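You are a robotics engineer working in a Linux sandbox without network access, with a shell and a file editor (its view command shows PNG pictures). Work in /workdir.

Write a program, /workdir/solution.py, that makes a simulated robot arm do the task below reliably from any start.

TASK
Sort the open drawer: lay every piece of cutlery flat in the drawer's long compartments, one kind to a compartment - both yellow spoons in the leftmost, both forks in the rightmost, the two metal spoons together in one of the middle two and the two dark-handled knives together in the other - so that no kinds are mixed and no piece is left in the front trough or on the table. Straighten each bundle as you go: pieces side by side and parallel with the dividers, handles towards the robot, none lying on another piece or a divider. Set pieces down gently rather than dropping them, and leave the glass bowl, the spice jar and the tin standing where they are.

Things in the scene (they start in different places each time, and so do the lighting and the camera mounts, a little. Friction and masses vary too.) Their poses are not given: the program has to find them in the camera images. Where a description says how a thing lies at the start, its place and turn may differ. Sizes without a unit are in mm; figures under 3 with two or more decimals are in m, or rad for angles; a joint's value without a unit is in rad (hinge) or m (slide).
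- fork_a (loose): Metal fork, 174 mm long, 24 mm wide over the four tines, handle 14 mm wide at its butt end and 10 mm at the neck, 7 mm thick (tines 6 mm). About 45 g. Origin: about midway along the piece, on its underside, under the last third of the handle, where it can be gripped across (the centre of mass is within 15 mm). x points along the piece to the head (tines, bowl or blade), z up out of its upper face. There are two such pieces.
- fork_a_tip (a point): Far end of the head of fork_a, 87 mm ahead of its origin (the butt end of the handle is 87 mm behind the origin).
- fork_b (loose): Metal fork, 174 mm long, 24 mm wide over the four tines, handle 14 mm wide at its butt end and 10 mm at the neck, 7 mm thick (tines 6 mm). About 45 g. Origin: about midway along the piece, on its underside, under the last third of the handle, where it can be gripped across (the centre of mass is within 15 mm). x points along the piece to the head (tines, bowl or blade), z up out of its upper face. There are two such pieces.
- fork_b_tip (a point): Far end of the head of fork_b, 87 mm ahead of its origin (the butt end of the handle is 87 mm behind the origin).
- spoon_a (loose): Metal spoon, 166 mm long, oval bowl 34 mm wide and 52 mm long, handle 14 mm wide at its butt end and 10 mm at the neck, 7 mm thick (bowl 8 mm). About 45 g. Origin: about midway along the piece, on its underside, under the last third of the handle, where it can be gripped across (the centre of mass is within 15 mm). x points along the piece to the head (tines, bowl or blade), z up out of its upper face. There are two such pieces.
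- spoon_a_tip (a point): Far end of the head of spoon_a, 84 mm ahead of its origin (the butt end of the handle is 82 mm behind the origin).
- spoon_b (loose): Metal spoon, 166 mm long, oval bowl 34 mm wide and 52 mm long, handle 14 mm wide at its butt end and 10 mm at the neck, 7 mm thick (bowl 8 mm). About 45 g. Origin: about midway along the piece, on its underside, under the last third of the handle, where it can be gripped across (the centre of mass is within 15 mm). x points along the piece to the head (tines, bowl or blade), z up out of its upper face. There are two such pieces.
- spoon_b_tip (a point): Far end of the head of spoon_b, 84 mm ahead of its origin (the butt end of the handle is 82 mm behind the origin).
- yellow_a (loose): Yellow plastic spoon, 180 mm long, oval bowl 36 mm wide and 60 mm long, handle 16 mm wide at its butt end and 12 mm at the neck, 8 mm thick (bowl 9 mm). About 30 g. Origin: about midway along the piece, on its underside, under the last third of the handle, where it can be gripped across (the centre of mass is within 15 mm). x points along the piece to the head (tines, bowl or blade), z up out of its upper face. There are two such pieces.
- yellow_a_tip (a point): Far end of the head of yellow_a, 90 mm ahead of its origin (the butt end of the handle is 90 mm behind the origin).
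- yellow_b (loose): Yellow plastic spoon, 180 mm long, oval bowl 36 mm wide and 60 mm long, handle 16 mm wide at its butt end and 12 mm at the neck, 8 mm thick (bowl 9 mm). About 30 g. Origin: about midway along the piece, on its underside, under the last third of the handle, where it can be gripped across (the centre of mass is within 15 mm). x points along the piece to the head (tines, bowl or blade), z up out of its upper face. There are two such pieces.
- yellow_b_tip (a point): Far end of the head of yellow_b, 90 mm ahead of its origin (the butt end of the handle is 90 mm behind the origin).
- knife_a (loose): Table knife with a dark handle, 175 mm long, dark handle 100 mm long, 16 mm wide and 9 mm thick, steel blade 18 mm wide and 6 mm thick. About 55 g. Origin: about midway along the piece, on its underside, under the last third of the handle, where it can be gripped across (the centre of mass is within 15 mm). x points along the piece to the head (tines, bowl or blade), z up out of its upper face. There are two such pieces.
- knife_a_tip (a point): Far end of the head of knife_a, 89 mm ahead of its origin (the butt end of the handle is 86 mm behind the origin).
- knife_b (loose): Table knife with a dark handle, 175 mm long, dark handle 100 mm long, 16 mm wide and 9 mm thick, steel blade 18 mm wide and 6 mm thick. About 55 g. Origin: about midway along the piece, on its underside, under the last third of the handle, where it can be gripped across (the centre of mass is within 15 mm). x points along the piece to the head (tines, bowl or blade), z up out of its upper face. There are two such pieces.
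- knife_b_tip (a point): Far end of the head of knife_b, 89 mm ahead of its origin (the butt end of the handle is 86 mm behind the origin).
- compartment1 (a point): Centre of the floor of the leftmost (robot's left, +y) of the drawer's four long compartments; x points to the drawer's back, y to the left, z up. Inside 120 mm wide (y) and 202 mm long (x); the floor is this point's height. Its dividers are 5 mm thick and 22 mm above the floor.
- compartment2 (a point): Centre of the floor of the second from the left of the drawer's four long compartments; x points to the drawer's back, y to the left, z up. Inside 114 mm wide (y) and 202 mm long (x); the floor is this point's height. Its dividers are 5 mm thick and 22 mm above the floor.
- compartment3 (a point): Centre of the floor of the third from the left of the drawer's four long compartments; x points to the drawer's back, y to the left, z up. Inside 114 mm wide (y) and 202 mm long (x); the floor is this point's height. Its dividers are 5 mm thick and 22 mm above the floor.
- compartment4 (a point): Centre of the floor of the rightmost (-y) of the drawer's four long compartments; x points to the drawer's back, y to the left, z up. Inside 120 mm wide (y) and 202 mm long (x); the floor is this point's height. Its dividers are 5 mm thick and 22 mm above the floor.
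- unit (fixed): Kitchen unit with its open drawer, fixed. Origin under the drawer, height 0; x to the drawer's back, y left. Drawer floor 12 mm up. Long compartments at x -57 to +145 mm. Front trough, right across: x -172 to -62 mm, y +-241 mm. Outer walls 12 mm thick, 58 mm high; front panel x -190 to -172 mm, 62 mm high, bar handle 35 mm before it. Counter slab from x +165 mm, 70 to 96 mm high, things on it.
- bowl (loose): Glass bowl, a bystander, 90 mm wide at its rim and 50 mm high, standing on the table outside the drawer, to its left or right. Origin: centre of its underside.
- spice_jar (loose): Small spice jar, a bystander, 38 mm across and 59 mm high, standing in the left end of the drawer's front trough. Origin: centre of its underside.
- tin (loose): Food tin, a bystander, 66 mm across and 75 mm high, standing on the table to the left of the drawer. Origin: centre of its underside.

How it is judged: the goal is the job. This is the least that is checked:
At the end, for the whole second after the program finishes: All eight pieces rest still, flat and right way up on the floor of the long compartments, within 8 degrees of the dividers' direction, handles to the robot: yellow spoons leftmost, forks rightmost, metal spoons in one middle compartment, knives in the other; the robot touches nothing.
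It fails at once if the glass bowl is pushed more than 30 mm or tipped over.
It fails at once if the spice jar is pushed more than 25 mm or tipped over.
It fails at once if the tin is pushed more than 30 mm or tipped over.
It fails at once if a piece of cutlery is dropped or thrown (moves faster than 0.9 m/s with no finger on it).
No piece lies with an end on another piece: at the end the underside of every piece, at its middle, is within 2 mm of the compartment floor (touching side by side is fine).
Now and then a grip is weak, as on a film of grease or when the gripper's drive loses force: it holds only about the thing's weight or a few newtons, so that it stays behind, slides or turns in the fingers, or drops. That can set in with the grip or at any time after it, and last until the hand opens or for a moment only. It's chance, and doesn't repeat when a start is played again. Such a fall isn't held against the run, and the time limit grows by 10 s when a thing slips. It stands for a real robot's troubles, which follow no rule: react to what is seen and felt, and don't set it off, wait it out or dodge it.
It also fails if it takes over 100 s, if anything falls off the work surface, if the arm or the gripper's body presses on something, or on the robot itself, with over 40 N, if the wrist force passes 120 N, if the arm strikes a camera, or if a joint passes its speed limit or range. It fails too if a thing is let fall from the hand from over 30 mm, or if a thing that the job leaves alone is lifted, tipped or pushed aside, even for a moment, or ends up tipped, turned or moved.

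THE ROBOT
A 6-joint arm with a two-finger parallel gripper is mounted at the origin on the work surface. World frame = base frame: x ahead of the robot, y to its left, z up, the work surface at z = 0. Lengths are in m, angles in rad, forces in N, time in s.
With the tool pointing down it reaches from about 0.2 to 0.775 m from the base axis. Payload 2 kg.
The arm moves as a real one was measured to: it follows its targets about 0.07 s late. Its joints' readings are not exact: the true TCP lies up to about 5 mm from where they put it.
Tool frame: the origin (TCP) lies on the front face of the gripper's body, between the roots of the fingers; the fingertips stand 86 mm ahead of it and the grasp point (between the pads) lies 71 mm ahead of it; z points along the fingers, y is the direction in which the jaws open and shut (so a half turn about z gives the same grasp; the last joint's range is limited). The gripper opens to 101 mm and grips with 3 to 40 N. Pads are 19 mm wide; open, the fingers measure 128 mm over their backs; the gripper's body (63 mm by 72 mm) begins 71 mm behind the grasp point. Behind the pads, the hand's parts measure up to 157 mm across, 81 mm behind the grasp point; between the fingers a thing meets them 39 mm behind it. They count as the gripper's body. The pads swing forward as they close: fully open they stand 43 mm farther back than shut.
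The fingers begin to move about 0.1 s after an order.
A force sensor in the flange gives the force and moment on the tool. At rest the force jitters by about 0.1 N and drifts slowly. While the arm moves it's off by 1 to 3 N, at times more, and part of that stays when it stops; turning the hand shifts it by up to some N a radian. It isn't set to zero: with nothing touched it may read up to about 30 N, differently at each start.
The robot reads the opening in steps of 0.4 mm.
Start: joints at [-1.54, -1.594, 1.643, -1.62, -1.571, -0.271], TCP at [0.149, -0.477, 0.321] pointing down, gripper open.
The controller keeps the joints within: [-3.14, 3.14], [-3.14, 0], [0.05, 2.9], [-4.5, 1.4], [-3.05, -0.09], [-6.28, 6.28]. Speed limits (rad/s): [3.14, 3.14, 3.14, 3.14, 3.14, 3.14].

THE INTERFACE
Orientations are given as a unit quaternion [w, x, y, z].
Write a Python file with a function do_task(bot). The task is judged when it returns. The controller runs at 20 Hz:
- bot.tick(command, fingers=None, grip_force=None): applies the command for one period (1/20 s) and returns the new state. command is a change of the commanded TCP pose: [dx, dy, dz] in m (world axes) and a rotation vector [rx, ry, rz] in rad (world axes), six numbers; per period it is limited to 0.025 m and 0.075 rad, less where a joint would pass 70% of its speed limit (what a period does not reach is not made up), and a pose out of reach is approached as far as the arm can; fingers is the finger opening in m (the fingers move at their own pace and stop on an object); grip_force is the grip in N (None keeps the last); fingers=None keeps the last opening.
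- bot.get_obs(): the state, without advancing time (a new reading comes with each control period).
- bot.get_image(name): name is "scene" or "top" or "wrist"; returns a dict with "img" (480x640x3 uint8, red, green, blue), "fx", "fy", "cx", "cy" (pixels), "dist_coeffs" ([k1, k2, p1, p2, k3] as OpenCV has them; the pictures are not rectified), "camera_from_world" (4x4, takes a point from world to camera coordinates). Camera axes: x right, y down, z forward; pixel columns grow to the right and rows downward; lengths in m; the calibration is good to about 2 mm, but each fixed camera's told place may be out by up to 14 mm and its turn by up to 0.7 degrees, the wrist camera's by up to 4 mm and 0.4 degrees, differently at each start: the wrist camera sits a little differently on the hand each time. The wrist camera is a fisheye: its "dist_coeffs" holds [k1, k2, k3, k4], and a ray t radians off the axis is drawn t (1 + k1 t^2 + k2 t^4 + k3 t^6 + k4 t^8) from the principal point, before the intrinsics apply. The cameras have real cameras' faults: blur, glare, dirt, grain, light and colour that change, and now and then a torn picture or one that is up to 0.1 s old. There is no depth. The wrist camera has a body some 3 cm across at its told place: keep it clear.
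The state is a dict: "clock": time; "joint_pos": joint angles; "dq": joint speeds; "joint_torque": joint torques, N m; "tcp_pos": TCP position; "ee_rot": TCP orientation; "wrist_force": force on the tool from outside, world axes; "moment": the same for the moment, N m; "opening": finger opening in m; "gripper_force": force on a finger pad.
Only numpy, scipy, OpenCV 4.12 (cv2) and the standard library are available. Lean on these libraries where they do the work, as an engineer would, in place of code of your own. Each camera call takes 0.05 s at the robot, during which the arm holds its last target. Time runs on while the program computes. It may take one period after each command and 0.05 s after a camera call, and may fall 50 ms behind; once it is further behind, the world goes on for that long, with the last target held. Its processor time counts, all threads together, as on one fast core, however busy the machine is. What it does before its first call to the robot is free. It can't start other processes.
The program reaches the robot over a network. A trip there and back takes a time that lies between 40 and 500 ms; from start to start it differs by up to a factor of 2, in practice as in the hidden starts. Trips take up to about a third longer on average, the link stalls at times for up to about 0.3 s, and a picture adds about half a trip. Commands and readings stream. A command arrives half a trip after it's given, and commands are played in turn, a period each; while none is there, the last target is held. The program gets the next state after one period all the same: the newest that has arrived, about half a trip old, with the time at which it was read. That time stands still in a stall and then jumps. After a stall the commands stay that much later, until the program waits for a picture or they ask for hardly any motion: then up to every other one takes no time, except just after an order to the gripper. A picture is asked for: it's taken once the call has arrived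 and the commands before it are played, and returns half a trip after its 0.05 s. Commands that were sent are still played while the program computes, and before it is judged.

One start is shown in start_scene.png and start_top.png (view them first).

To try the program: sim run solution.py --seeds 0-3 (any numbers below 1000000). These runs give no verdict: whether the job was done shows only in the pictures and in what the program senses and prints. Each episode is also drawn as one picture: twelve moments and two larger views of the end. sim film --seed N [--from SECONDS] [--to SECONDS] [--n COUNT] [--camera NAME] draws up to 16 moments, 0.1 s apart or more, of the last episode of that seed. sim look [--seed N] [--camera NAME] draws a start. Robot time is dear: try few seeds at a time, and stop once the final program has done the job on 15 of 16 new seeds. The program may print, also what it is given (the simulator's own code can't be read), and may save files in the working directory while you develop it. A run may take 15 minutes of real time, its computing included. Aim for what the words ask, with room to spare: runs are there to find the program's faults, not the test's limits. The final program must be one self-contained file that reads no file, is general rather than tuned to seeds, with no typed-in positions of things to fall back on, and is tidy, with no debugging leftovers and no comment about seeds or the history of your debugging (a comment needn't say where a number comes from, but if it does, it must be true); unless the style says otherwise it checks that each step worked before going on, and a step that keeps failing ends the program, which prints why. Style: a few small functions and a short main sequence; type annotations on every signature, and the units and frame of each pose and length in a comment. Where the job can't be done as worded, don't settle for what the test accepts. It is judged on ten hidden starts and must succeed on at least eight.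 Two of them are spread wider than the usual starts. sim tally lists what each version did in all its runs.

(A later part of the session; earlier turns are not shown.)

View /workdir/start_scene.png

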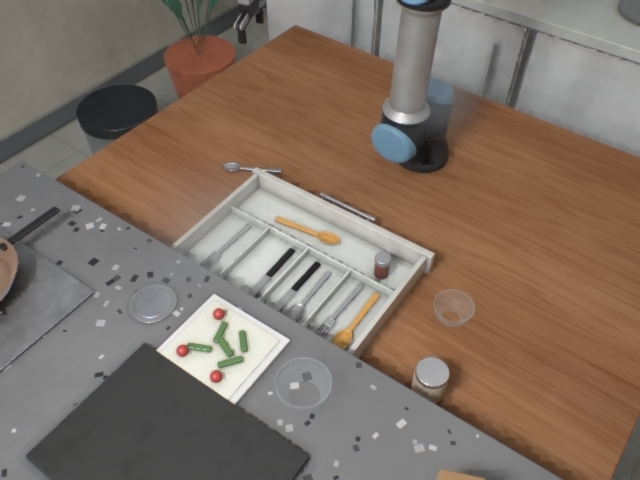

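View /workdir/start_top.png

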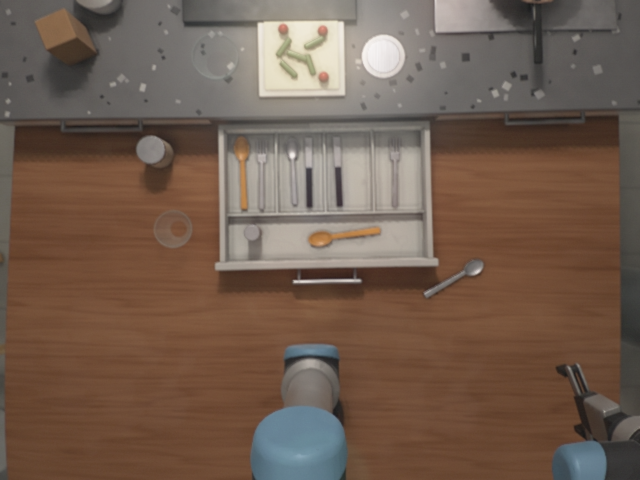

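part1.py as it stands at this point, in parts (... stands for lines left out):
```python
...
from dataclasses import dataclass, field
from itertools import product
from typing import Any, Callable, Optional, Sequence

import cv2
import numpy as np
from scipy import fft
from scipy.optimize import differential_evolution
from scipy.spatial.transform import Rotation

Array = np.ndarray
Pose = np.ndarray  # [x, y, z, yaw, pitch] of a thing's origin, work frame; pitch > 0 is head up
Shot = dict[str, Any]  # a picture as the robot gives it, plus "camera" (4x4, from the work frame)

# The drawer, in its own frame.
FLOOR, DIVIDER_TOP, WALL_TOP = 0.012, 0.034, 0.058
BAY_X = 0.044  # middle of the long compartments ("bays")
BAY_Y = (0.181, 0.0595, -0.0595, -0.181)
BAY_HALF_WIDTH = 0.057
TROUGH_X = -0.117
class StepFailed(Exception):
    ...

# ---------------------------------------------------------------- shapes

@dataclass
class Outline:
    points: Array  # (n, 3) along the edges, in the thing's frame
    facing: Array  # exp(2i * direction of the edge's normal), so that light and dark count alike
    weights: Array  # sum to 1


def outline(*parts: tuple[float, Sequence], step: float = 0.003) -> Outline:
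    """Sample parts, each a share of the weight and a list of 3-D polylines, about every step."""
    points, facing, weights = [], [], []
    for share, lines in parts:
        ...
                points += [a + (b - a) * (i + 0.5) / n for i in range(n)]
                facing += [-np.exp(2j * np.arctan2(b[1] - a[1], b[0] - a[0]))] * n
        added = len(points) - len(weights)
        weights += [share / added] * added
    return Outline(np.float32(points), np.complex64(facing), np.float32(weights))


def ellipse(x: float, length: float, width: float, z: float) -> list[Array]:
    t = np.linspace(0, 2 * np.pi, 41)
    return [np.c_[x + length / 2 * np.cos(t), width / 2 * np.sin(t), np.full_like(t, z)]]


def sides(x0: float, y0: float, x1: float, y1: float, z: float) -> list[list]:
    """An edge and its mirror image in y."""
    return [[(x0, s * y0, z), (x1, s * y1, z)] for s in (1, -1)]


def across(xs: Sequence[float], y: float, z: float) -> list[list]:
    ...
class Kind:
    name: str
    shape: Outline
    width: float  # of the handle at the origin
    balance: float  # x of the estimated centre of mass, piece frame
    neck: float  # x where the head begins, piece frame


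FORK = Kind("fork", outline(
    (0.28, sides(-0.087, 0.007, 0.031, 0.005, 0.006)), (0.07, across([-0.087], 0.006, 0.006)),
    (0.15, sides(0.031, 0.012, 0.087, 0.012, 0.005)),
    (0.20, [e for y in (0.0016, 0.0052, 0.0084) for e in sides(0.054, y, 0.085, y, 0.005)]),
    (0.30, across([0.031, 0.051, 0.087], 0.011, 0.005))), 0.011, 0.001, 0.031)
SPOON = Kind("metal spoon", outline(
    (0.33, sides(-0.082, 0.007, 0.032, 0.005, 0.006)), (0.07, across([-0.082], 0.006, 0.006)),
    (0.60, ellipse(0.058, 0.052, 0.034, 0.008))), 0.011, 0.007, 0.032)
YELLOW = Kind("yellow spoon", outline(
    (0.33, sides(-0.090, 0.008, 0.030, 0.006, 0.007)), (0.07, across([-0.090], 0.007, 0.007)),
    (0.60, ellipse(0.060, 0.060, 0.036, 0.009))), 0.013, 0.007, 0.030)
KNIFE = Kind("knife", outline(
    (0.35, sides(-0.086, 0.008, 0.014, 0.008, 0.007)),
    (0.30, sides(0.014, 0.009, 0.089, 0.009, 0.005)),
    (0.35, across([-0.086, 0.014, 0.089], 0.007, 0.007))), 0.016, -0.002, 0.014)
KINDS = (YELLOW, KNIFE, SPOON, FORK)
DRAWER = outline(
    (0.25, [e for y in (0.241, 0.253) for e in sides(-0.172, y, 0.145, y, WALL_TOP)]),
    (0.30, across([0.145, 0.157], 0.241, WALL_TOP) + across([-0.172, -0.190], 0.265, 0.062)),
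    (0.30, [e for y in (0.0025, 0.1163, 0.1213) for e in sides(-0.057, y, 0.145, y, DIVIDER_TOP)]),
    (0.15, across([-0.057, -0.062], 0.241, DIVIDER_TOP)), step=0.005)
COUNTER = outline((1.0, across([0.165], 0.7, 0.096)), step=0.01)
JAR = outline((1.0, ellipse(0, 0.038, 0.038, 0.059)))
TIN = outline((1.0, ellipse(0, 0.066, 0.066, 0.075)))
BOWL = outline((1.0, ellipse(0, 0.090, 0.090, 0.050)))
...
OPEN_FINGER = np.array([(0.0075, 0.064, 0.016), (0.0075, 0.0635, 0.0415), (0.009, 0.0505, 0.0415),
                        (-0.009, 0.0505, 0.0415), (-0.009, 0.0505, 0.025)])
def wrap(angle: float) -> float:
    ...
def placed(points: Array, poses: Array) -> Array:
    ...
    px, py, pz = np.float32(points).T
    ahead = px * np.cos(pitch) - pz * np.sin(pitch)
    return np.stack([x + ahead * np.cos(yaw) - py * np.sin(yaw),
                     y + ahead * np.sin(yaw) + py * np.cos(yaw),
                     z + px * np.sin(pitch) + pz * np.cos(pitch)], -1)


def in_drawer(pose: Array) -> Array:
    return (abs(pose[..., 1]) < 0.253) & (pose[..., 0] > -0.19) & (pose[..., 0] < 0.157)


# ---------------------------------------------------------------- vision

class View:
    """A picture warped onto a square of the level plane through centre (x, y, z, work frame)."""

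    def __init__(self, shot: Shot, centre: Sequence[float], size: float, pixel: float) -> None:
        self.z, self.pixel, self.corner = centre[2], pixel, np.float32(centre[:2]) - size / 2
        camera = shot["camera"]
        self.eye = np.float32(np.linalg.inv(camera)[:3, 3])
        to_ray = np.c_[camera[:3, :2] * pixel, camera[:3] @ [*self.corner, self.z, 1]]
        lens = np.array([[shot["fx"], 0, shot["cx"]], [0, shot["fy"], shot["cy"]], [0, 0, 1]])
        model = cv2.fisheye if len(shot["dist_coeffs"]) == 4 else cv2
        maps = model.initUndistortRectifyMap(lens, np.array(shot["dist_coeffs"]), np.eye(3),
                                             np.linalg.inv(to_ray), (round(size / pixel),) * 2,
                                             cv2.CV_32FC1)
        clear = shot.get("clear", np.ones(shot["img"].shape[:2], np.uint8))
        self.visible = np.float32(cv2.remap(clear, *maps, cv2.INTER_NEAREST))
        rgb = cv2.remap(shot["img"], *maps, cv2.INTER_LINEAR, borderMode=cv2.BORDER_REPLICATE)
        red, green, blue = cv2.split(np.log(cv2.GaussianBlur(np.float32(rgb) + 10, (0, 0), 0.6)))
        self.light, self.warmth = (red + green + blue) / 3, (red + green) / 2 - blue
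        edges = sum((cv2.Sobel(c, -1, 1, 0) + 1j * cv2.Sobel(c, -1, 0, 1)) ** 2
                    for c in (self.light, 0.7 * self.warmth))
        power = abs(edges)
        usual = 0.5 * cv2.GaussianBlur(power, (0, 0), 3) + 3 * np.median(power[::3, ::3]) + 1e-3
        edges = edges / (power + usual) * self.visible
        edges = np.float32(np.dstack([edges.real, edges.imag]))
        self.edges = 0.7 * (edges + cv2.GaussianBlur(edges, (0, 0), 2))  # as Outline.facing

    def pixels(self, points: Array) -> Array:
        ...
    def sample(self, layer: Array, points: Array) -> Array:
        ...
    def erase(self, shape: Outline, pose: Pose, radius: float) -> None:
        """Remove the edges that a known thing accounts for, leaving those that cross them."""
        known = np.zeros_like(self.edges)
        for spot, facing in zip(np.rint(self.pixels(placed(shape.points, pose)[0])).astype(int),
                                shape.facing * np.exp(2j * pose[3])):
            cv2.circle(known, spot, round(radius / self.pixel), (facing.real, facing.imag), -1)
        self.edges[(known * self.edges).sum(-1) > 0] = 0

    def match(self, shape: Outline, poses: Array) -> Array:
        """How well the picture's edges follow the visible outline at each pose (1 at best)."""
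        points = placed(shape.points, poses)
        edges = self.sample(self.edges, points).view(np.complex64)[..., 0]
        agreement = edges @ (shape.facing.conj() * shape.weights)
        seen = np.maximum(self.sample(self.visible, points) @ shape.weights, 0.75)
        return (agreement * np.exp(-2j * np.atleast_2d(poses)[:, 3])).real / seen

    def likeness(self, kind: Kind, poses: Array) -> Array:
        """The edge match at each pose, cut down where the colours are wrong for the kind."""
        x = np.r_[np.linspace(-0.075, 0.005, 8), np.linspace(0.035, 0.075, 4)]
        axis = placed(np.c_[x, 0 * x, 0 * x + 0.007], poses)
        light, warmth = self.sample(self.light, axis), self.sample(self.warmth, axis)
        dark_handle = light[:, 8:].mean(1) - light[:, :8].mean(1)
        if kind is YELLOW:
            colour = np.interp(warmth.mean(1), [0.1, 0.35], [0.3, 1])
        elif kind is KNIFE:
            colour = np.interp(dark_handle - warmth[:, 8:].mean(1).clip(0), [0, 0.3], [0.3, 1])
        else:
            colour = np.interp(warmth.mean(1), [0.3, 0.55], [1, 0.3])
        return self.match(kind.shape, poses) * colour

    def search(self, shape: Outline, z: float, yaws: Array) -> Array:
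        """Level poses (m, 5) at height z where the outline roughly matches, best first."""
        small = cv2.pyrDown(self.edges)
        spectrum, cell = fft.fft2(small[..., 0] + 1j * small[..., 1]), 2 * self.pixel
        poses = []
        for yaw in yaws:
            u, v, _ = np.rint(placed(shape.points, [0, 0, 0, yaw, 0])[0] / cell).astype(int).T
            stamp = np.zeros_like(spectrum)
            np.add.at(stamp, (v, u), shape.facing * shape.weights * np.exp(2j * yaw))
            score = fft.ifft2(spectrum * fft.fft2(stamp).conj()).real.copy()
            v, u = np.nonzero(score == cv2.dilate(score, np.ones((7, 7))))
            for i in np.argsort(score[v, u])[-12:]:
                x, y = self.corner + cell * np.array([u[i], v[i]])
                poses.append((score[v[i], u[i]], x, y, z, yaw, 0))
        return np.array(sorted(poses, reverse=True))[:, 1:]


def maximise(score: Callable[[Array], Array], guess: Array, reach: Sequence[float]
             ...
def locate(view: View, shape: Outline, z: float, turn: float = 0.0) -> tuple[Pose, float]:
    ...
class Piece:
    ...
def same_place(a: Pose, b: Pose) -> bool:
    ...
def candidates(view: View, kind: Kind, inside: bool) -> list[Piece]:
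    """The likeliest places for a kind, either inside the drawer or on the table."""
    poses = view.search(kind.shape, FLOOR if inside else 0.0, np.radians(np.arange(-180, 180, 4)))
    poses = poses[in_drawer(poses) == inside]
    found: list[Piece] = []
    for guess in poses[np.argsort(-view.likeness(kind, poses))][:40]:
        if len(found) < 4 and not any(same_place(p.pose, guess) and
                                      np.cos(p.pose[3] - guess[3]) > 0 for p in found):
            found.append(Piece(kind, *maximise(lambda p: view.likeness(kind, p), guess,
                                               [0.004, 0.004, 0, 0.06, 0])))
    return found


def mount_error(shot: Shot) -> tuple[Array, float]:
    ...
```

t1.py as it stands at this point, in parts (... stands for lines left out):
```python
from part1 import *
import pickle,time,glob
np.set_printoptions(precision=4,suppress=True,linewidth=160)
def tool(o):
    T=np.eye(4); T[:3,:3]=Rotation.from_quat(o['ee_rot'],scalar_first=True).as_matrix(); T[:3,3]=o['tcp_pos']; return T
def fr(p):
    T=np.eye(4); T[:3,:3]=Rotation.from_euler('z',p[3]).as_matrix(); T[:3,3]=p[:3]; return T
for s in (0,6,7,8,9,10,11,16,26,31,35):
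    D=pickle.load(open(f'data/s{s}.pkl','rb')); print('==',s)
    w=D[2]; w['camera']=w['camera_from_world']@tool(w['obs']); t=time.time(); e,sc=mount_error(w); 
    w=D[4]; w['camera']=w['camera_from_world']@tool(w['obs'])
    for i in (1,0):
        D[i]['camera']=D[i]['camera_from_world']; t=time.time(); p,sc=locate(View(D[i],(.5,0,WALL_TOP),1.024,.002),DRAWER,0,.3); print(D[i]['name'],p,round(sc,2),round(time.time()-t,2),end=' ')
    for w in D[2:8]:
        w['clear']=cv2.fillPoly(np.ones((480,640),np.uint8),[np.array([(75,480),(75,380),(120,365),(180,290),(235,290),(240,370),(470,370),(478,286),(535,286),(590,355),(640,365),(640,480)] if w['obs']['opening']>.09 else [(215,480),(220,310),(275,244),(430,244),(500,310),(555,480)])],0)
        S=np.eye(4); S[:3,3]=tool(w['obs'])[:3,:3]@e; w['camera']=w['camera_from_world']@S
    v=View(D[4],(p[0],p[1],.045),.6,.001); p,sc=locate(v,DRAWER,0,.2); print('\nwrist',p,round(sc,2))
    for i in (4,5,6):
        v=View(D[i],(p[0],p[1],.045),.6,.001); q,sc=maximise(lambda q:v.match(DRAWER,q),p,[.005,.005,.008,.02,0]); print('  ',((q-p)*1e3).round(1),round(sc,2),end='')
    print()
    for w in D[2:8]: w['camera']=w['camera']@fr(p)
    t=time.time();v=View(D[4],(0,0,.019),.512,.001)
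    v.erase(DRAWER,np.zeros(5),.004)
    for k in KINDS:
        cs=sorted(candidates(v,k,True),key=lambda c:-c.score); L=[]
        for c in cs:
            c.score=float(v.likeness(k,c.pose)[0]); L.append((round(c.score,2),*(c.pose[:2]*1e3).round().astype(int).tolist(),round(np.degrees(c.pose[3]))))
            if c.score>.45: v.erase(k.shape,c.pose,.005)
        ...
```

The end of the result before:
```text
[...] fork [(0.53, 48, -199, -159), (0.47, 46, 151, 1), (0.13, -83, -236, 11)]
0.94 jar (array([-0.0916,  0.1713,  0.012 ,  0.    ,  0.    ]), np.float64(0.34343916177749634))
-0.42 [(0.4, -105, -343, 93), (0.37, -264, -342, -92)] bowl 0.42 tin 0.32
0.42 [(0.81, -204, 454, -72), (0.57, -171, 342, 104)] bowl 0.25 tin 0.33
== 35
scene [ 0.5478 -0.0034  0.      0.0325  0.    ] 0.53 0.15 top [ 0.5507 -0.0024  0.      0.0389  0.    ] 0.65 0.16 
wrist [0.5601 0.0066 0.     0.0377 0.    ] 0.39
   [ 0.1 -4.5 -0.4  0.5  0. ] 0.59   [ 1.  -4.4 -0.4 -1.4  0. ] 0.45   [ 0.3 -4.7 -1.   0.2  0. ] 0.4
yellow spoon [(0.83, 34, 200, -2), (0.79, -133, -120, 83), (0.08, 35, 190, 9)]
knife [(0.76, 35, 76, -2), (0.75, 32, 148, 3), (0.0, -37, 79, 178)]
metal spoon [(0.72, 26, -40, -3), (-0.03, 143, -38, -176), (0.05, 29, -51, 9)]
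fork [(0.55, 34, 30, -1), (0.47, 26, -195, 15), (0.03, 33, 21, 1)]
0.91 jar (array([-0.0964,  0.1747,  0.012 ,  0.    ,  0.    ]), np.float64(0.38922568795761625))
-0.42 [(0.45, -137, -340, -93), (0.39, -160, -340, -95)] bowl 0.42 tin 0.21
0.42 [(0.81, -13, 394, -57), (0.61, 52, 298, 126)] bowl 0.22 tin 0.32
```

```bash
cd /workdir; python3 - <<'E'
s=open('part1.py').read()
s=s.replace("""        poses = []
        for yaw in yaws:
            u, v, _ = np.rint(placed(shape.points, [0, 0, 0, yaw, 0])[0] / cell).astype(int).T
""","""        middle, poses = len(self.edges) / 2, []
        for yaw in yaws:
            points = placed(shape.points, [*(self.corner + middle * self.pixel), z, yaw, 0])[0]
            u, v = np.rint((self.pixels(points) - middle) / 2).astype(int).T
""")
s=s.replace(s[s.index("    def match("):s.index("    def likeness(")],'''    def match(self, shape: Outline, poses: Array) -> Array:
        """How well the edges follow the visible outline at each pose (about 1 at best).

        Lengthwise and crosswise edges must both agree, which rules out mere straight lines."""
        points = placed(shape.points, poses)
        edges = self.sample(self.edges, points).view(np.complex64)[..., 0]
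        lengthwise = (1 - shape.facing.real) / 2
        weights = shape.weights[:, None] * np.c_[lengthwise, 1 - lengthwise]
        agreement = (edges * shape.facing.conj()) @ weights
        agreement = (agreement * np.exp(-2j * np.atleast_2d(poses)[:, 3:4])).real
        agreement /= np.maximum(self.sample(self.visible, points) @ weights, 0.75 * weights.sum(0))
        return (agreement.mean(1) + agreement.min(1)) / 2

''')
open('part1.py','w').write(s)
s=open('t1.py').read()
s=s.replace("            if c.score>.45:","""            if c.score>.35:
                g=np.mgrid[-.022:.022:.00025,-.1:.1:.00025]; P=placed(np.c_[g[1].ravel(),g[0].ravel(),g[0].ravel()*0+.006],c.pose).reshape(*g[0].shape,3)
                ACC.setdefault(k.name,[]).append((v.sample(v.edges,P).view(np.complex64)[...,0]*np.exp(-2j*c.pose[3])).real)
                L[-1]+=('w%.2f'%v.sample(v.warmth,P)[88,100:700].mean(),)
            if c.score>.35:""").replace("for s in (0,","ACC={}\nfor s in (0,")
s+="""
cv2.imwrite('m0.png',np.vstack([np.mean(a,0) for a in ACC.values()])*127+128)"""
open('t1.py','w').write(s)
E
OMP_NUM_THREADS=1 python3 t1.py | grep -v ^scene
```

View /workdir/m0.png

```text
== 0
wrist [ 0.5549 -0.0053  0.     -0.0371  0.    ] 0.56
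   [ 0.2 -0.   0.7 -0.6  0. ] 0.57   [ 0.9 -0.3  0.6 -0.6  0. ] 0.41   [ 0.5 -0.6 -0.1  0.4  0. ] 0.35
yellow spoon [(0.76, -115, -12, 89, 'w0.43'), (0.64, 44, 205, -3, 'w0.32'), (0.03, -116, -14, -91)]
knife [(0.71, 46, -36, 0, 'w0.03'), (0.7, 44, 36, 3, 'w0.02'), (-0.03, -25, -36, -180)]
metal spoon [(0.52, 47, 77, -2, 'w0.01'), (0.45, -145, 248, -58, 'w0.03'), (0.06, 53, 94, -20)]
fork [(0.33, 46, -167, 8), (0.29, -7, -176, -174), (0.28, 38, 144, 5)]
1.01 jar (array([-0.1249,  0.2108,  0.012 ,  0.    ,  0.    ]), np.float64(0.7877795100212097))
-0.42 [(0.74, -55, -419, 141), (0.49, -143, -344, -42)] bowl 0.29 tin 0.06
0.42 [(0.38, -125, 336, 87), (0.36, -120, 335, 97)] bowl 0.9 tin 0.37
== 6
wrist [ 0.5517 -0.0035  0.     -0.0086  0.    ] 0.71
   [ 0.1 -0.   0.4  0.7  0. ] 0.71   [1.2 0.1 0.  2.6 0. ] 0.54   [ 0.6  0.   0.3 -1.2  0. ] 0.44
yellow spoon [(0.75, 46, 198, 2, 'w0.57'), (0.67, -107, -24, -90, 'w0.41'), (0.03, 47, 208, -9)]
knife [(0.68, 38, 86, 0, 'w-0.04'), (0.65, 44, 152, 2, 'w-0.02'), (-0.03, -27, 149, -178)]
metal spoon [(0.49, 41, -46, 10, 'w0.00'), (0.12, 40, -31, -7), (-0.04, 155, -24, -169)]
fork [(0.36, 44, 35, -1, 'w-0.02'), (0.3, 49, -175, -6), (0.27, -6, -169, 175)]
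1.03 jar (array([-0.1179,  0.2086,  0.012 ,  0.    ,  0.    ]), np.float64(0.6784626841545105))
-0.42 [(0.26, -66, -313, -108), (0.27, -88, -335, -82)] bowl 0.63 tin 0.27
0.42 [(0.71, -182, 383, -39), (0.55, -186, 376, -31)] bowl 0.31 tin 0.62
== 7
wrist [ 0.5536  0.0176  0.     -0.0191  0.    ] 0.83
   [ 0.1 -0.   0.3 -0.1  0. ] 0.82   [ 1.2  0.8 -0.3  0.9  0. ] 0.59   [ 1.   0.6  0.5 -1.5  0. ] 0.55
yellow spoon [(0.74, -119, -30, -87, 'w0.55'), (0.65, 47, 200, -1, 'w0.56'), (0.06, -119, -28, 91)]
knife [(0.68, 40, 82, 3, 'w0.03'), (0.6, 40, 152, 2, 'w0.11'), (-0.01, -31, 78, -178)]
metal spoon [(0.49, 48, -34, 0, 'w-0.06'), (0.43, -179, 239, -45, 'w-0.03'), (0.2, -90, 244, 9)]
fork [(0.44, 38, 36, -2, 'w-0.06'), (0.32, 40, -169, 13), (0.02, -24, 39, 178)]
1.11 jar (array([-0.1135,  0.1755,  0.012 ,  0.    ,  0.    ]), np.float64(0.6659095734357834))
-0.42 [(0.71, -130, -443, 94), (0.55, -141, -327, -83)] bowl 0.22 tin 0.18
0.42 [(0.29, -96, 314, 95), (0.28, -86, 334, 94)] bowl 0.82 tin 0.56
== 8
wrist [0.5469 0.0194 0.     0.0181 0.    ] 0.7
   [ 0.2  0.   0.6 -0.3  0. ] 0.7   [ 1.8  1.6 -0.3  1.1  0. ] 0.51   [-0.1  1.2  1.2 -2.6  0. ] 0.47
yellow spoon [(0.78, 40, 201, -1, 'w0.61'), (0.67, -119, -32, 98, 'w0.53'), (0.11, 45, 192, 9)]
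knife [(0.79, 41, -35, 1, 'w-0.01'), (0.74, 47, 153, 0, 'w-0.01'), (-0.02, -31, -36, -179)]
metal spoon [(0.55, 45, 90, -7, 'w0.02'), (0.16, 42, 74, 9), (0.03, 47, 97, -17)]
fork [(0.35, 38, 33, -2, 'w-0.02'), (0.01, -17, 36, -179), (0.3, 140, -108, 1)]
1.03 jar (array([-0.1234,  0.2005,  0.012 ,  0.    ,  0.    ]), np.float64(0.5824205130338669))
-0.42 [(0.27, -208, -191, -54), (0.23, -102, -295, -73)] bowl 0.53 tin 0.26
0.42 [(0.76, -62, 396, 143), (0.46, -156, 464, -35)] bowl 0.24 tin 0.52
== 9
wrist [ 0.5618 -0.0068  0.      0.0219  0.    ] 0.77
   [-0.3 -0.1 -0.8  0.1  0. ] 0.77   [ 0.1  1.  -1.3 -1.1  0. ] 0.57   [-1.2  0.6 -0.5 -1.3  0. ] 0.48
yellow spoon [(0.77, 39, 201, -3, 'w0.38'), (0.69, -108, -115, 94, 'w0.57'), (0.05, -106, -116, -84)]
knife [(0.77, 47, 40, 0, 'w-0.01'), (0.68, 39, 85, 1, 'w-0.00'), (-0.0, -34, 83, -179)]
metal spoon [(0.56, 44, -38, 1, 'w0.01'), (0.07, 45, -20, -13), (0.02, 45, -46, 9)]
fork [(0.38, 45, -168, 15, 'w0.00'), (0.33, 40, 157, 1), (-0.01, -7, -183, -167)]
0.93 jar (array([-0.1169,  0.2115,  0.012 ,  0.    ,  0.    ]), np.float64(0.8331230282783508))
-0.42 [(0.77, -155, -403, 168), (0.49, -269, -382, -8)] bowl 0.29 tin 0.23
0.42 [(0.29, -215, 190, 53), (0.23, -192, 410, 37)] bowl 0.54 tin 0.32
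== 10
wrist [ 0.5626 -0.0087  0.     -0.027   0.    ] 0.74
   [ 0.1 -0.   0.3  0.1  0. ] 0.74   [0.6 0.  0.2 2.6 0. ] 0.55   [ 0.4 -0.1  0.3  1.   0. ] 0.49
yellow spoon [(0.73, 43, 205, -1, 'w0.43'), (0.73, -118, -8, 86, 'w0.55'), (0.11, -119, -9, -94)]
knife [(0.72, 44, 84, 2, 'w0.01'), (0.63, 41, 158, 1, 'w0.00'), (0.19, 50, 91, 175)]
metal spoon [(0.56, 41, -30, -6, 'w-0.00'), (0.13, 40, -42, 8), (-0.04, 155, -48, 167)]
fork [(0.36, 44, -187, 13, 'w-0.03'), (0.34, 43, 34, 3), (0.26, -87, -231, 6)]
1.0 jar (array([-0.1255,  0.2026,  0.012 ,  0.    ,  0.    ]), np.float64(0.8638903200626373))
-0.42 [(0.29, -72, -315, -100), (0.31, -95, -314, -75)] bowl 0.9 tin 0.31
0.42 [(0.31, -179, 413, -158), (0.27, 22, 343, 123)] bowl 0.17 tin 0.61
== 11
wrist [ 0.5423 -0.0003  0.     -0.0398  0.    ] 0.7
   [ 0.1  0.1  0.3 -0.4  0. ] 0.7   [ 1.7  1.6 -0.7  1.   0. ] 0.55   [ 0.1  1.4  1.4 -3.   0. ] 0.43
yellow spoon [(0.79, 48, 202, 0, 'w0.65'), (0.72, -111, -106, 88, 'w0.35'), (0.08, 51, 194, 9)]
knife [(0.81, 45, -35, 1, 'w0.01'), (0.79, 42, 38, 2, 'w0.01'), (0.0, -27, -36, -180)]
metal spoon [(0.63, 45, 82, 2, 'w0.01'), (0.01, 48, 71, 14), (0.05, 51, 94, -9)]
fork [(0.41, 39, -166, -13, 'w0.01'), (0.38, 48, 153, -1, 'w0.02'), (-0.01, -8, 153, -180)]
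1.08 jar (array([-0.0986,  0.1675,  0.012 ,  0.    ,  0.    ]), np.float64(0.3879343668619792))
-0.42 [(0.74, -14, -454, 52), (0.6, 57, -362, -127)] bowl 0.23 tin 0.28
0.42 [(0.31, 14, 343, 67), (0.28, 59, 322, 111)] bowl 0.86 tin 0.3
== 16
wrist [ 0.5529 -0.002   0.     -0.0147  0.    ] 0.78
   [ 0.1 -0.1  0.2  0.2  0. ] 0.78   [ 1.6  1.3 -0.3 -0.7  0. ] 0.59   [-0.1  0.9  0.8 -2.2  0. ] 0.48
yellow spoon [(0.75, -115, -24, 95, 'w0.59'), (0.74, 39, 204, 2, 'w0.62'), (0.04, 39, 204, -178)]
knife [(0.76, 45, -39, -1, 'w0.01'), (0.74, 40, 37, 0, 'w0.01'), (-0.02, -27, -37, -181)]
metal spoon [(0.61, 40, 85, 3, 'w-0.00'), (-0.05, 156, 90, -178), (-0.02, 158, 104, -165)]
fork [(0.43, 47, 154, -1, 'w-0.00'), (0.32, 140, -108, 1), (0.25, -25, -106, -182)]
0.97 jar (array([-0.1216,  0.2104,  0.012 ,  0.    ,  0.    ]), np.float64(0.5343001186847687))
-0.42 [(0.31, -168, -316, -92), (0.31, -117, -316, -93)] bowl 0.8 tin 0.39
0.42 [(0.73, -190, 355, -42), (0.5, -104, 277, 138)] bowl 0.28 tin 0.58
== 26
wrist [ 0.5505 -0.0081  0.      0.0114  0.    ] 0.76
   [0.  0.  0.  0.4 0. ] 0.77   [1.7 0.5 0.3 0.8 0. ] 0.57   [-0.3  0.3  0.4 -1.6  0. ] 0.48
yellow spoon [(0.78, 45, 199, -1, 'w0.58'), (0.62, -116, -84, 88, 'w0.30'), (0.05, 46, 206, -9)]
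knife [(0.7, 47, 34, -1, 'w0.01'), (0.69, 47, 83, 3, 'w0.02'), (-0.04, -24, 80, -178)]
metal spoon [(0.57, 44, -35, -1, 'w0.05'), (0.05, 46, -42, 9), (0.04, 47, -23, -15)]
fork [(0.35, 41, 159, 2, 'w0.07'), (0.35, 46, -178, -7), (0.31, -87, 230, -3)]
0.97 jar (array([-0.0886,  0.1596,  0.012 ,  0.    ,  0.    ]), np.float64(0.45059808578772065))
-0.42 [(0.37, -109, -336, -92), (0.37, -86, -334, -103)] bowl 0.71 tin 0.38
0.42 [(0.56, 15, 334, -23), (0.32, -150, 257, -177)] bowl 0.3 tin 0.32
== 31
wrist [ 0.5608 -0.0174  0.     -0.0082  0.    ] 0.73
   [ 0.1 -0.1  0.4  0.3  0. ] 0.73   [ 1.9  1.7 -0.8  0.4  0. ] 0.56   [-1.   1.6  1.1 -1.6  0. ] 0.4
yellow spoon [(0.78, 48, 200, 3, 'w0.74'), (0.64, -119, -7, -86, 'w0.44'), (0.1, 50, 190, 13)]
knife [(0.75, 45, 42, -1, 'w0.10'), (0.72, 45, 81, 2, 'w0.11'), (-0.04, -27, 43, 178)]
metal spoon [(0.62, 42, -39, -1, 'w0.11'), (0.07, 42, -29, -9), (0.06, 43, -46, 9)]
fork [(0.3, 47, 157, 2), (0.3, 49, -194, -159), (0.23, -8, 155, -177)]
1.0 jar (array([-0.0934,  0.1763,  0.012 ,  0.    ,  0.    ]), np.float64(0.30018100887537))
-0.42 [(0.28, -176, -324, 55), (0.3, -158, -326, 58)] bowl 0.34 tin 0.28
0.42 [(0.78, -203, 459, -72), (0.52, -169, 348, 107)] bowl 0.23 tin 0.25
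== 35
wrist [0.5475 0.0017 0.     0.0393 0.    ] 0.61
   [ 0.1  0.   0.2 -0.3  0. ] 0.61   [ 0.5 -0.1  0.6 -0.4  0. ] 0.52   [ 0.8 -0.3  0.4  0.1  0. ] 0.45
yellow spoon [(0.77, 47, 204, -2, 'w0.66'), (0.72, -120, -115, 83, 'w0.41'), (0.08, 49, 195, 9)]
knife [(0.71, 48, 81, -2, 'w0.05'), (0.71, 45, 152, 3, 'w0.06'), (-0.01, -24, 84, 178)]
metal spoon [(0.65, 39, -35, -3, 'w0.04'), (0.04, 42, -47, 9), (0.04, 41, -27, -13)]
fork [(0.36, 46, 34, -1, 'w0.04'), (0.29, 38, -190, 15), (0.26, -88, -231, 4)]
0.98 jar (array([-0.0834,  0.1797,  0.012 ,  0.    ,  0.    ]), np.float64(0.37212175540134707))
-0.42 [(0.35, -131, -335, -87), (0.29, -147, -336, 91)] bowl 0.37 tin 0.07
0.42 [(0.72, 0, 398, -57), (0.62, 65, 302, 125)] bowl 0.28 tin 0.26
[ WARN:0@31.356] global loadsave.cpp:1063 imwrite_ Unsupported depth image for selected encoder is fallbacked to CV_8U.
```

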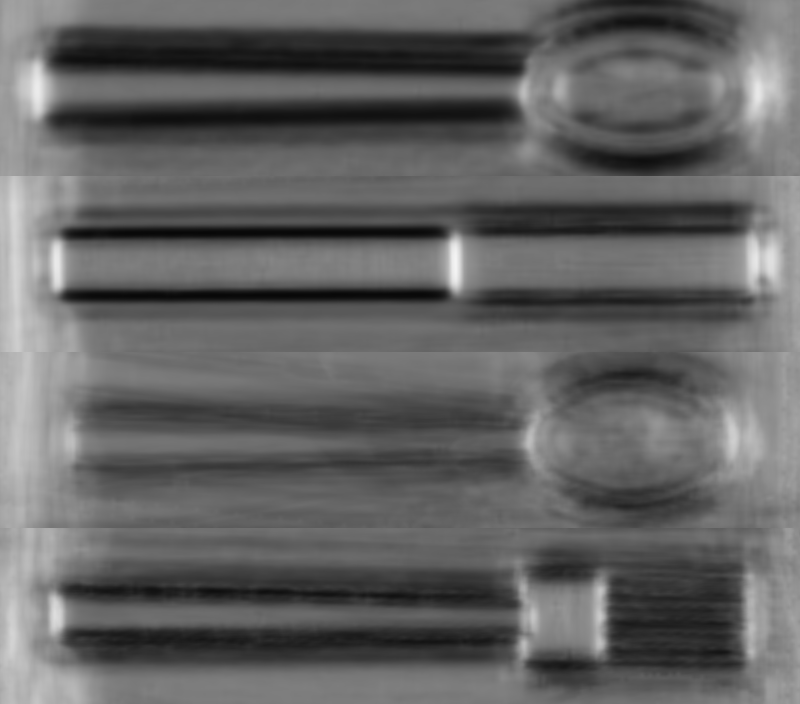

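```bash
cd /workdir; python3 - <<'E'
s=open('part1.py').read()
s=s.replace(s[s.index("    def match("):s.index("    def likeness(")],'''    def match(self, shape: Outline, poses: Array) -> Array:
        """How well the edges follow the visible outline at each pose (about 1 at best).

        The mean over the parts is geometric, so that every part has to be there."""
        points = placed(shape.points, poses)
        edges = self.sample(self.edges, points).view(np.complex64)[..., 0]
        agreement = (edges * shape.facing.conj()) @ shape.parts
        agreement = (agreement * np.exp(-2j * np.atleast_2d(poses)[:, 3:4])).real
        agreement += 0.3 * (1 - self.sample(self.visible, points) @ shape.parts)
        return np.exp(np.log((agreement + 0.1).clip(0.03)) @ shape.shares) - 0.1

''')
s=s.replace(s[s.index("    weights: Array  # sum"):s.index("def ellipse")],'''    parts: Array  # (n, k): averages the points of each of k parts
    shares: Array  # the parts' weights, which sum to 1


def outline(*parts: tuple[float, Sequence], step: float = 0.003) -> Outline:
    """Sample parts, each a share of the weight and a list of 3-D polylines, about every step."""
    points, facing, owners = [], [], []
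    for index, (_, lines) in enumerate(parts):
        for line in map(np.array, lines):
            for a, b in zip(line, line[1:]):
                n = max(1, round(np.linalg.norm(b - a) / step))
                points += [a + (b - a) * (i + 0.5) / n for i in range(n)]
                facing += [-np.exp(2j * np.arctan2(b[1] - a[1], b[0] - a[0]))] * n
                owners += [index] * n
    member = np.eye(len(parts), dtype=np.float32)[owners]
    return Outline(np.float32(points), np.complex64(facing), member / member.sum(0),
                   np.array([share for share, _ in parts]))


''')
s=s.replace(s[s.index("FORK = Kind"):s.index("KINDS = ")],'''def handle(butt: float, y0: float, neck: float, y1: float, z: float) -> list[tuple[float, list]]:
    """The parts of a handle that tapers from half-width y0 at x = butt to y1 at x = neck."""
    x, y = (butt + neck) / 2, (y0 + y1) / 2
    return [(0.08, across([butt], y0 - 0.001, z)), (0.22, sides(butt, y0, x, y, z)),
            (0.20, sides(x, y, neck, y1, z))]


FORK = Kind("fork", outline(
    *handle(-0.087, 0.007, 0.031, 0.005, 0.006), (0.12, sides(0.031, 0.012, 0.087, 0.012, 0.005)),
    (0.15, [e for y in (0.0016, 0.0052, 0.0084) for e in sides(0.054, y, 0.085, y, 0.005)]),
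    (0.23, across([0.031, 0.051, 0.087], 0.010, 0.005))), 0.011, 0.001, 0.031)
SPOON = Kind("metal spoon", outline(
    *handle(-0.082, 0.007, 0.032, 0.005, 0.006),
    (0.5, ellipse(0.058, 0.052, 0.034, 0.008))), 0.011, 0.007, 0.032)
YELLOW = Kind("yellow spoon", outline(
    *handle(-0.090, 0.008, 0.030, 0.006, 0.007),
    (0.5, ellipse(0.060, 0.060, 0.036, 0.009))), 0.013, 0.007, 0.030)
KNIFE = Kind("knife", outline(
    *handle(-0.086, 0.008, 0.014, 0.008, 0.007), (0.3, sides(0.014, 0.009, 0.089, 0.009, 0.005)),
    (0.2, across([0.014, 0.089], 0.007, 0.007))), 0.016, -0.002, 0.014)
''')
s=s.replace("[0.004, 0.004, 0, 0.06, 0]","[0.005, 0.005, 0, 0.1, 0]").replace("[0.3, 0.55], [1, 0.3]","[0.2, 0.45], [1, 0.3]").replace("[0.1, 0.35], [0.3, 1]","[0.1, 0.3], [0.3, 1]")
open('part1.py','w').write(s)
E
OMP_NUM_THREADS=1 python3 t1.py | grep -v -e ^scene -e '^  ' -e jar
```

```text
== 0
Traceback (most recent call last):
  File "/workdir/t1.py", line 14, in <module>
    D[i]['camera']=D[i]['camera_from_world']; t=time.time(); p,sc=locate(View(D[i],(.5,0,WALL_TOP),1.024,.002),DRAWER,0,.3); print(D[i]['name'],p,round(sc,2),round(time.time()-t,2),end=' ')
                                                                  ~~~~~~^^^^^^^^^^^^^^^^^^^^^^^^^^^^^^^^^^^^^^^^^^^^^^^^^^^
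  File "/workdir/part1.py", line 234, in locate
    guess = view.search(shape, z, np.arange(-turn, turn + 0.005, 0.01))[0]
            ~~~~~~~~~~~^^^^^^^^^^^^^^^^^^^^^^^^^^^^^^^^^^^^^^^^^^^^^^^^
  File "/workdir/part1.py", line 214, in search
    np.add.at(stamp, (v, u), shape.facing * shape.weights * np.exp(2j * yaw))
                                            ^^^^^^^^^^^^^
AttributeError: 'Outline' object has no attribute 'weights'
```

```bash
cd /workdir; python3 - <<'E'
s=open('part1.py').read()
s=s.replace("shape.facing * shape.weights * np.exp(2j * yaw)","weighted * np.exp(2j * yaw)").replace("        middle, poses = len(self.edges) / 2, []","        weighted = shape.facing * (shape.parts @ shape.shares)\n        middle, poses = len(self.edges) / 2, []")
open('part1.py','w').write(s)
E
OMP_NUM_THREADS=1 python3 t1.py | grep -v -e ^scene -e '^  ' -e jar
```

```text
== 0
wrist [ 0.5551 -0.0057  0.     -0.0373  0.    ] 0.54
yellow spoon [(0.87, 44, 205, -3, 'w0.32'), (0.86, -115, -12, 88, 'w0.44'), (0.17, 42, 205, 174)]
knife [(0.75, 47, -35, 0, 'w0.03'), (0.73, 43, 36, 3, 'w0.02'), (0.32, -160, 117, 82)]
metal spoon [(0.58, 46, 79, -3, 'w0.01'), (0.46, 62, 244, 169, 'w0.12'), (0.22, 30, 247, 13)]
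fork [(0.49, 46, -166, 8, 'w-0.00'), (0.39, 37, 152, 0, 'w0.00'), (0.37, -164, -159, -90, 'w0.12')]
-0.42 [(0.81, -55, -419, 141), (0.29, -59, -424, -55)] bowl 0.32 tin 0.18
0.42 [(0.36, -139, 645, 84), (0.31, -92, 336, 102)] bowl 0.9 tin 0.42
== 6
wrist [ 0.5519 -0.0035  0.     -0.0087  0.    ] 0.71
yellow spoon [(0.82, 45, 197, 2, 'w0.57'), (0.76, -108, -24, -90, 'w0.41'), (0.15, -106, -23, 95)]
knife [(0.72, 44, 152, 2, 'w-0.02'), (0.67, 38, 86, 0, 'w-0.03'), (0.33, 51, -163, 169)]
metal spoon [(0.61, 39, -40, 2, 'w-0.02'), (0.1, 45, -30, -6), (0.37, -162, 202, 4, 'w0.05')]
fork [(0.47, 48, -176, -6, 'w-0.01'), (0.46, 44, 35, -2, 'w-0.02'), (0.32, -50, 217, 92)]
-0.42 [(0.31, -2, -257, 4), (0.28, -91, -336, -91)] bowl 0.64 tin 0.3
0.42 [(0.57, -182, 383, -39), (0.43, -188, 373, -29)] bowl 0.34 tin 0.62
== 7
wrist [ 0.5538  0.0174  0.     -0.0189  0.    ] 0.78
yellow spoon [(0.82, -119, -30, -87, 'w0.55'), (0.8, 46, 199, -1, 'w0.55'), (0.11, -116, -28, 89)]
knife [(0.75, 40, 82, 3, 'w0.03'), (0.71, 40, 152, 3, 'w0.11'), (0.31, -84, 257, -166)]
metal spoon [(0.58, 48, -34, 0, 'w-0.06'), (0.42, 32, -170, 12, 'w-0.05'), (0.39, -174, 153, 17, 'w0.05')]
fork [(0.59, 38, 37, -2, 'w-0.06'), (0.31, -163, -181, -91), (0.28, 59, 252, 164)]
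-0.42 [(0.8, -130, -443, 94), (0.44, -138, -443, 87)] bowl 0.26 tin 0.26
0.42 [(0.34, 25, 412, -113), (0.32, -173, 381, 72)] bowl 0.82 tin 0.53
== 8
wrist [0.5474 0.0195 0.     0.018  0.    ] 0.67
yellow spoon [(0.83, 40, 201, -1, 'w0.61'), (0.8, -119, -32, 98, 'w0.53'), (0.04, -112, -29, 105)]
knife [(0.83, 40, -35, 1, 'w-0.01'), (0.78, 48, 153, 0, 'w-0.01'), (0.02, 40, -29, -7)]
metal spoon [(0.69, 40, 81, 0, 'w-0.03'), (0.06, 44, 90, -7), (0.41, 42, 24, 1, 'w0.03')]
fork [(0.51, 46, -181, -4, 'w-0.01'), (0.34, 37, 33, -1), (0.34, -46, -216, -89)]
-0.42 [(0.31, -65, -457, -91), (0.28, -157, -650, 86)] bowl 0.56 tin 0.29
0.42 [(0.84, -63, 396, 143), (0.4, -136, 259, -180)] bowl 0.26 tin 0.55
== 9
wrist [ 0.5618 -0.0067  0.      0.0222  0.    ] 0.74
yellow spoon [(0.86, 39, 201, -2, 'w0.38'), (0.83, -109, -114, 93, 'w0.58'), (0.15, 38, 201, 176)]
knife [(0.77, 39, 85, 2, 'w-0.00'), (0.77, 47, 40, 1, 'w-0.01'), (0.41, 48, -171, -167, 'w0.02')]
metal spoon [(0.66, 42, -39, 1, 'w0.01'), (0.29, 32, -25, 0), (0.36, 64, 248, 166, 'w0.06')]
fork [(0.47, 40, 157, 3, 'w-0.00'), (0.35, -161, 100, 89), (0.32, -44, -224, -91)]
-0.42 [(0.83, -155, -403, 168), (0.32, -167, -316, -77)] bowl 0.31 tin 0.31
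0.42 [(0.38, -263, 595, -88), (0.37, -255, 596, 86)] bowl 0.52 tin 0.36
== 10
wrist [ 0.5627 -0.0086  0.     -0.0271  0.    ] 0.73
yellow spoon [(0.82, -119, -8, 85, 'w0.55'), (0.81, 43, 205, -1, 'w0.43'), (0.2, -119, -9, -96)]
knife [(0.8, 44, 84, 3, 'w0.00'), (0.74, 40, 158, 1, 'w0.00'), (0.36, -69, -225, 7, 'w0.04')]
metal spoon [(0.72, 40, -36, 2, 'w-0.03'), (0.07, 41, -27, -7), (0.14, 41, -34, 176)]
fork [(0.48, 44, -187, 13, 'w-0.03'), (0.33, 61, 257, 162), (0.31, -157, -253, -44)]
-0.42 [(0.32, -226, -166, -79), (0.3, -237, -170, -66)] bowl 0.9 tin 0.4
0.42 [(0.5, -179, 413, -158), (0.31, 62, 439, -165)] bowl 0.25 tin 0.6
== 11
wrist [ 0.5426 -0.0003  0.     -0.0393  0.    ] 0.68
yellow spoon [(0.85, 48, 201, 1, 'w0.66'), (0.66, -114, -106, 85, 'w0.28'), (0.05, 49, 209, -7)]
knife [(0.82, 45, -35, 1, 'w0.01'), (0.8, 41, 38, 2, 'w0.01'), (0.39, 41, -166, 167, 'w0.01')]
metal spoon [(0.72, 45, 82, 2, 'w0.01'), (0.36, -47, -225, -92, 'w0.04'), (0.29, 39, -246, -16)]
fork [(0.53, 48, 153, 0, 'w0.02'), (0.06, 47, 143, 5), (0.35, -44, 217, 90)]
-0.42 [(0.81, -14, -454, 52), (0.31, -196, -240, 165)] bowl 0.28 tin 0.31
0.42 [(0.28, 77, 444, -129), (0.26, 80, 328, 131)] bowl 0.85 tin 0.35
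== 16
wrist [ 0.5531 -0.0021  0.     -0.0145  0.    ] 0.73
yellow spoon [(0.85, -116, -24, 95, 'w0.59'), (0.84, 40, 203, 2, 'w0.62'), (0.07, 36, 205, 179)]
knife [(0.79, 40, 37, 1, 'w0.01'), (0.78, 45, -37, 0, 'w0.01'), (0.42, 50, 154, -177, 'w-0.00')]
metal spoon [(0.7, 40, 86, 2, 'w0.00'), (0.0, 38, 93, -5), (0.14, 37, 85, -179)]
fork [(0.34, -164, -160, -91), (0.31, -166, -161, -82), (0.3, 59, -251, -165)]
-0.42 [(0.26, -57, -668, 82), (0.24, -111, -316, -84)] bowl 0.81 tin 0.43
0.42 [(0.56, -190, 355, -42), (0.45, -195, 349, -33)] bowl 0.28 tin 0.59
== 26
wrist [ 0.5506 -0.0081  0.      0.0116  0.    ] 0.76
yellow spoon [(0.88, 45, 199, -1, 'w0.58'), (0.77, -116, -83, 88, 'w0.30'), (0.04, 47, 206, -8)]
knife [(0.77, 47, 83, 3, 'w0.02'), (0.75, 47, 34, -1, 'w0.01'), (0.34, -168, 226, -40)]
metal spoon [(0.62, 44, -35, -1, 'w0.05'), (0.05, 45, -41, 7), (0.08, 47, -22, -16)]
fork [(0.57, 47, -178, -12, 'w0.05'), (0.51, 41, 159, 2, 'w0.07'), (0.33, -45, -218, -88)]
-0.42 [(0.32, -228, -169, -71), (0.32, -99, -335, -84)] bowl 0.72 tin 0.4
0.42 [(0.61, 15, 334, -24), (0.4, 121, 285, 154)] bowl 0.3 tin 0.32
== 31
wrist [ 0.5607 -0.0175  0.     -0.0068  0.    ] 0.72
yellow spoon [(0.83, 49, 199, 3, 'w0.74'), (0.66, -119, -7, -85, 'w0.44'), (0.07, 51, 190, 12)]
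knife [(0.8, 45, 42, -1, 'w0.10'), (0.74, 45, 81, 3, 'w0.11'), (0.39, -48, -204, 89, 'w0.14')]
metal spoon [(0.7, 42, -36, -3, 'w0.11'), (0.41, -184, 255, -46, 'w0.07'), (0.38, -178, 216, -22, 'w0.18')]
fork [(0.46, 46, 156, 0, 'w0.12'), (0.45, 49, -194, -159, 'w0.12'), (0.35, -136, -243, -170, 'w0.16')]
-0.42 [(0.26, -240, -176, -61), (0.27, -128, -335, 84)] bowl 0.42 tin 0.32
0.42 [(0.7, -202, 459, -73), (0.38, -182, 345, 93)] bowl 0.25 tin 0.33
== 35
wrist [0.5476 0.0016 0.     0.0388 0.    ] 0.63
yellow spoon [(0.84, 47, 204, -2, 'w0.66'), (0.73, -120, -115, 82, 'w0.41'), (0.07, 48, 195, 6)]
knife [(0.76, 48, 81, -2, 'w0.05'), (0.75, 45, 152, 3, 'w0.06'), (0.29, -137, -255, 133)]
metal spoon [(0.71, 39, -35, -3, 'w0.04'), (0.35, -165, 232, -32), (0.31, 62, 244, 171)]
fork [(0.55, 46, 34, -1, 'w0.05'), (0.42, 38, -191, 15, 'w0.08'), (0.32, -50, -203, -92)]
-0.42 [(0.33, -125, -335, -93), (0.31, -215, -281, 86)] bowl 0.42 tin 0.29
0.42 [(0.82, 0, 398, -57), (0.34, 62, 301, 122)] bowl 0.33 tin 0.32
[ WARN:0@30.853] global loadsave.cpp:1063 imwrite_ Unsupported depth image for selected encoder is fallbacked to CV_8U.
```

```bash
cd /workdir; python3 - <<'E'
s=open('part1.py').read()
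s=s.replace("""        return self.match(kind.shape, poses) * colour
""","""        if kind is FORK:
            colour *= np.interp(self.tines(poses), [0.1, 0.5], [0.5, 1.3])
        return self.match(kind.shape, poses) * colour

    def tines(self, poses: Array) -> Array:
        \"\"\"The share of the contrast across the head that repeats at the pitch of a fork's tines.\"\"\"
        y = np.linspace(-0.0105, 0.0105, 22)
        grid = placed(np.array(list(product(np.linspace(0.058, 0.082, 5), y, [0.005]))), poses)
        slope = np.diff(self.sample(self.light, grid).reshape(len(grid), 5, -1).mean(1))
        wave = abs(slope @ np.exp(2j * np.pi * y[1:] / 0.0068)) ** 2
        return 2 * wave / slope.shape[1] / ((slope ** 2).sum(1) + 0.003)
""")
s=s.replace("""def sides(""","""def oval(x: float, length: float, width: float, z: float, share: float) -> list[tuple[float, list]]:
    \"\"\"An ellipse about (x, 0, z) as eight parts.\"\"\"
    arcs = np.pi / 4 * (np.arange(8)[:, None] + np.linspace(-0.5, 0.5, 6))
    return [(share / 8, [np.c_[x + length / 2 * np.cos(t), width / 2 * np.sin(t), z + 0 * t]])
            for t in arcs]


def sides(""")
s=s.replace(s[s.index("def ellipse"):s.index("def oval")],"")
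import re
s=re.sub(r"\((0\.5|1\.0), ellipse\(([^)]*)\)\)",r"*oval(\2, \1)",s)
s=s.replace("3 * np.median(power[::3, ::3]) + 1e-3","KM * np.median(power[::3, ::3]) + K0").replace("0.5 * cv2.GaussianBlur(power","KL * cv2.GaussianBlur(power").replace("Array = np.ndarray\n","Array = np.ndarray\nKM,K0,KL=3,1e-3,.5\n")
s=s.replace("[0, 0.3], [0.3, 1]","[0.05, 0.45], [0.3, 1]")
s=s.replace("    poses = poses[in_drawer(poses) == inside]","    poses = poses[in_drawer(poses, -0.005) if inside else ~in_drawer(poses, 0.02)]")
s=s.replace(s[s.index("def in_drawer"):s.index("# ---------------------------------------------------------------- vision")],'''def in_drawer(pose: Array, margin: float = 0.0) -> Array:
    """Whether a place is within the drawer's walls, were they moved outwards by the margin."""
    x, y = pose[..., 0], pose[..., 1]
    return (abs(y) < 0.241 + margin) & (x > -0.172 - margin) & (x < 0.145 + margin)


''')
open('part1.py','w').write(s)
E
cat > t2.py <<'E'
import part1
from part1 import *
import pickle,time,sys
def tool(o):
    T=np.eye(4); T[:3,:3]=Rotation.from_quat(o['ee_rot'],scalar_first=True).as_matrix(); T[:3,3]=o['tcp_pos']; return T
def fr(p):
    T=np.eye(4); T[:3,:3]=Rotation.from_euler('z',p[3]).as_matrix(); T[:3,3]=p[:3]; return T
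part1.KM,part1.K0,part1.KL=map(float,sys.argv[1:4])
R={}
for s in (0,6,7,8,9,10,11,16,26,31,35):
    D=pickle.load(open(f'data/s{s}.pkl','rb'))
    w=D[2]; w['camera']=w['camera_from_world']@tool(w['obs']); e,sc=mount_error(w)
    for w in D[2:8]:
        w['clear']=cv2.fillPoly(np.ones((480,640),np.uint8),[np.array([(75,480),(75,380),(120,365),(180,290),(235,290),(240,370),(470,370),(478,286),(535,286),(590,355),(640,365),(640,480)] if w['obs']['opening']>.09 else [(215,480),(220,310),(275,244),(430,244),(500,310),(555,480)])],0)
        S=np.eye(4); S[:3,3]=tool(w['obs'])[:3,:3]@e; w['camera']=w['camera_from_world']@S
    p,sc=locate(View(D[4],(.55,0,.045),.6,.001),DRAWER,0,.06)
    for w in D[2:8]: w['camera']=w['camera']@fr(p)
    v=View(D[4],(0,0,.019),.512,.001); v.erase(DRAWER,np.zeros(5),.004)
    vs=[View(D[i],(-.06,y,.007),.512,.001) for i,y in((3,-.42),(7,.42))]
    for nm,k,n,vv,ins in [(k.name,k,n,[v],True) for k,n in zip(KINDS,(2,2,1,2))]+[('table',SPOON,1,vs,False)]:
        cs=[(c,u) for u in vv for c in candidates(u,k,ins)]; L=[]
        for j in range(n+1):
            for c,u in cs: c.score=float(u.likeness(k,c.pose)[0])
            c,u=max(cs,key=lambda c:c[0].score); L.append(c.score)
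            if j<n: u.erase(k.shape,c.pose,.005)
        R.setdefault(nm,[]).append(L[-2:])
print(sys.argv[1:]); print('\n'.join(f"{k:13}"+' '.join(f'{a*100:.0f}/{b*100:.0f}' for a,b in v) for k,v in R.items()))
E
export OMP_NUM_THREADS=1; for a in "3 1e-3 .5" "10 3e-3 .5" "10 1e-2 .25" "20 1e-2 .15"; do python3 t2.py $a & done; wait
```

```text
['10', '3e-3', '.5']
yellow spoon 79/13 63/8 70/8 71/6 74/10 68/12 59/14 74/5 67/4 49/5 64/10
knife        70/27 59/20 68/26 74/37 73/30 69/29 77/25 75/32 71/33 68/37 71/22
metal spoon  52/35 52/31 50/31 61/25 59/34 65/9 66/34 63/30 55/33 64/31 66/26
fork         49/39 49/29 53/21 61/26 58/8 65/27 61/22 45/33 62/7 53/22 50/27
table        77/39 54/24 76/34 84/29 82/36 50/27 78/32 55/27 57/24 66/43 77/24
['3', '1e-3', '.5']
yellow spoon 81/12 75/10 76/10 78/6 80/12 78/14 65/6 80/8 76/5 65/8 73/14
knife        73/28 67/25 71/28 78/29 77/32 74/31 80/36 78/35 75/32 74/33 75/10
metal spoon  56/37 59/36 56/31 65/26 66/36 69/34 70/36 66/33 60/34 69/35 70/32
fork         51/41 58/22 58/36 66/27 61/29 70/27 68/24 47/38 67/8 59/26 55/20
table        79/36 56/25 78/38 85/29 83/34 50/28 80/31 56/28 59/28 67/33 80/29
['20', '1e-2', '.15']
yellow spoon 92/8 60/7 70/7 74/6 80/9 68/11 63/14 78/4 65/5 43/5 64/10
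knife        80/28 56/23 75/27 80/40 80/33 74/30 85/6 84/35 75/33 71/28 76/3
metal spoon  57/37 49/30 51/32 65/26 70/34 72/8 70/34 70/32 56/35 66/30 70/31
fork         58/26 46/29 55/20 66/27 64/10 69/28 63/19 51/8 65/7 52/20 52/28
table        88/38 57/26 85/36 96/31 95/40 54/39 88/33 60/27 61/24 72/45 85/21
['10', '1e-2', '.25']
yellow spoon 89/12 70/8 78/8 79/6 83/10 75/13 65/15 83/7 72/5 52/5 71/11
knife        77/28 63/7 75/28 82/41 81/34 76/31 85/7 84/37 78/34 75/39 77/7
metal spoon  56/38 56/33 55/32 68/28 71/35 73/9 73/36 70/33 60/35 71/33 73/30
fork         55/39 53/29 58/22 68/27 64/11 72/28 69/23 50/8 69/8 58/24 56/28
table        87/39 58/24 85/37 94/31 92/38 53/27 87/33 59/27 62/24 72/45 86/26
```

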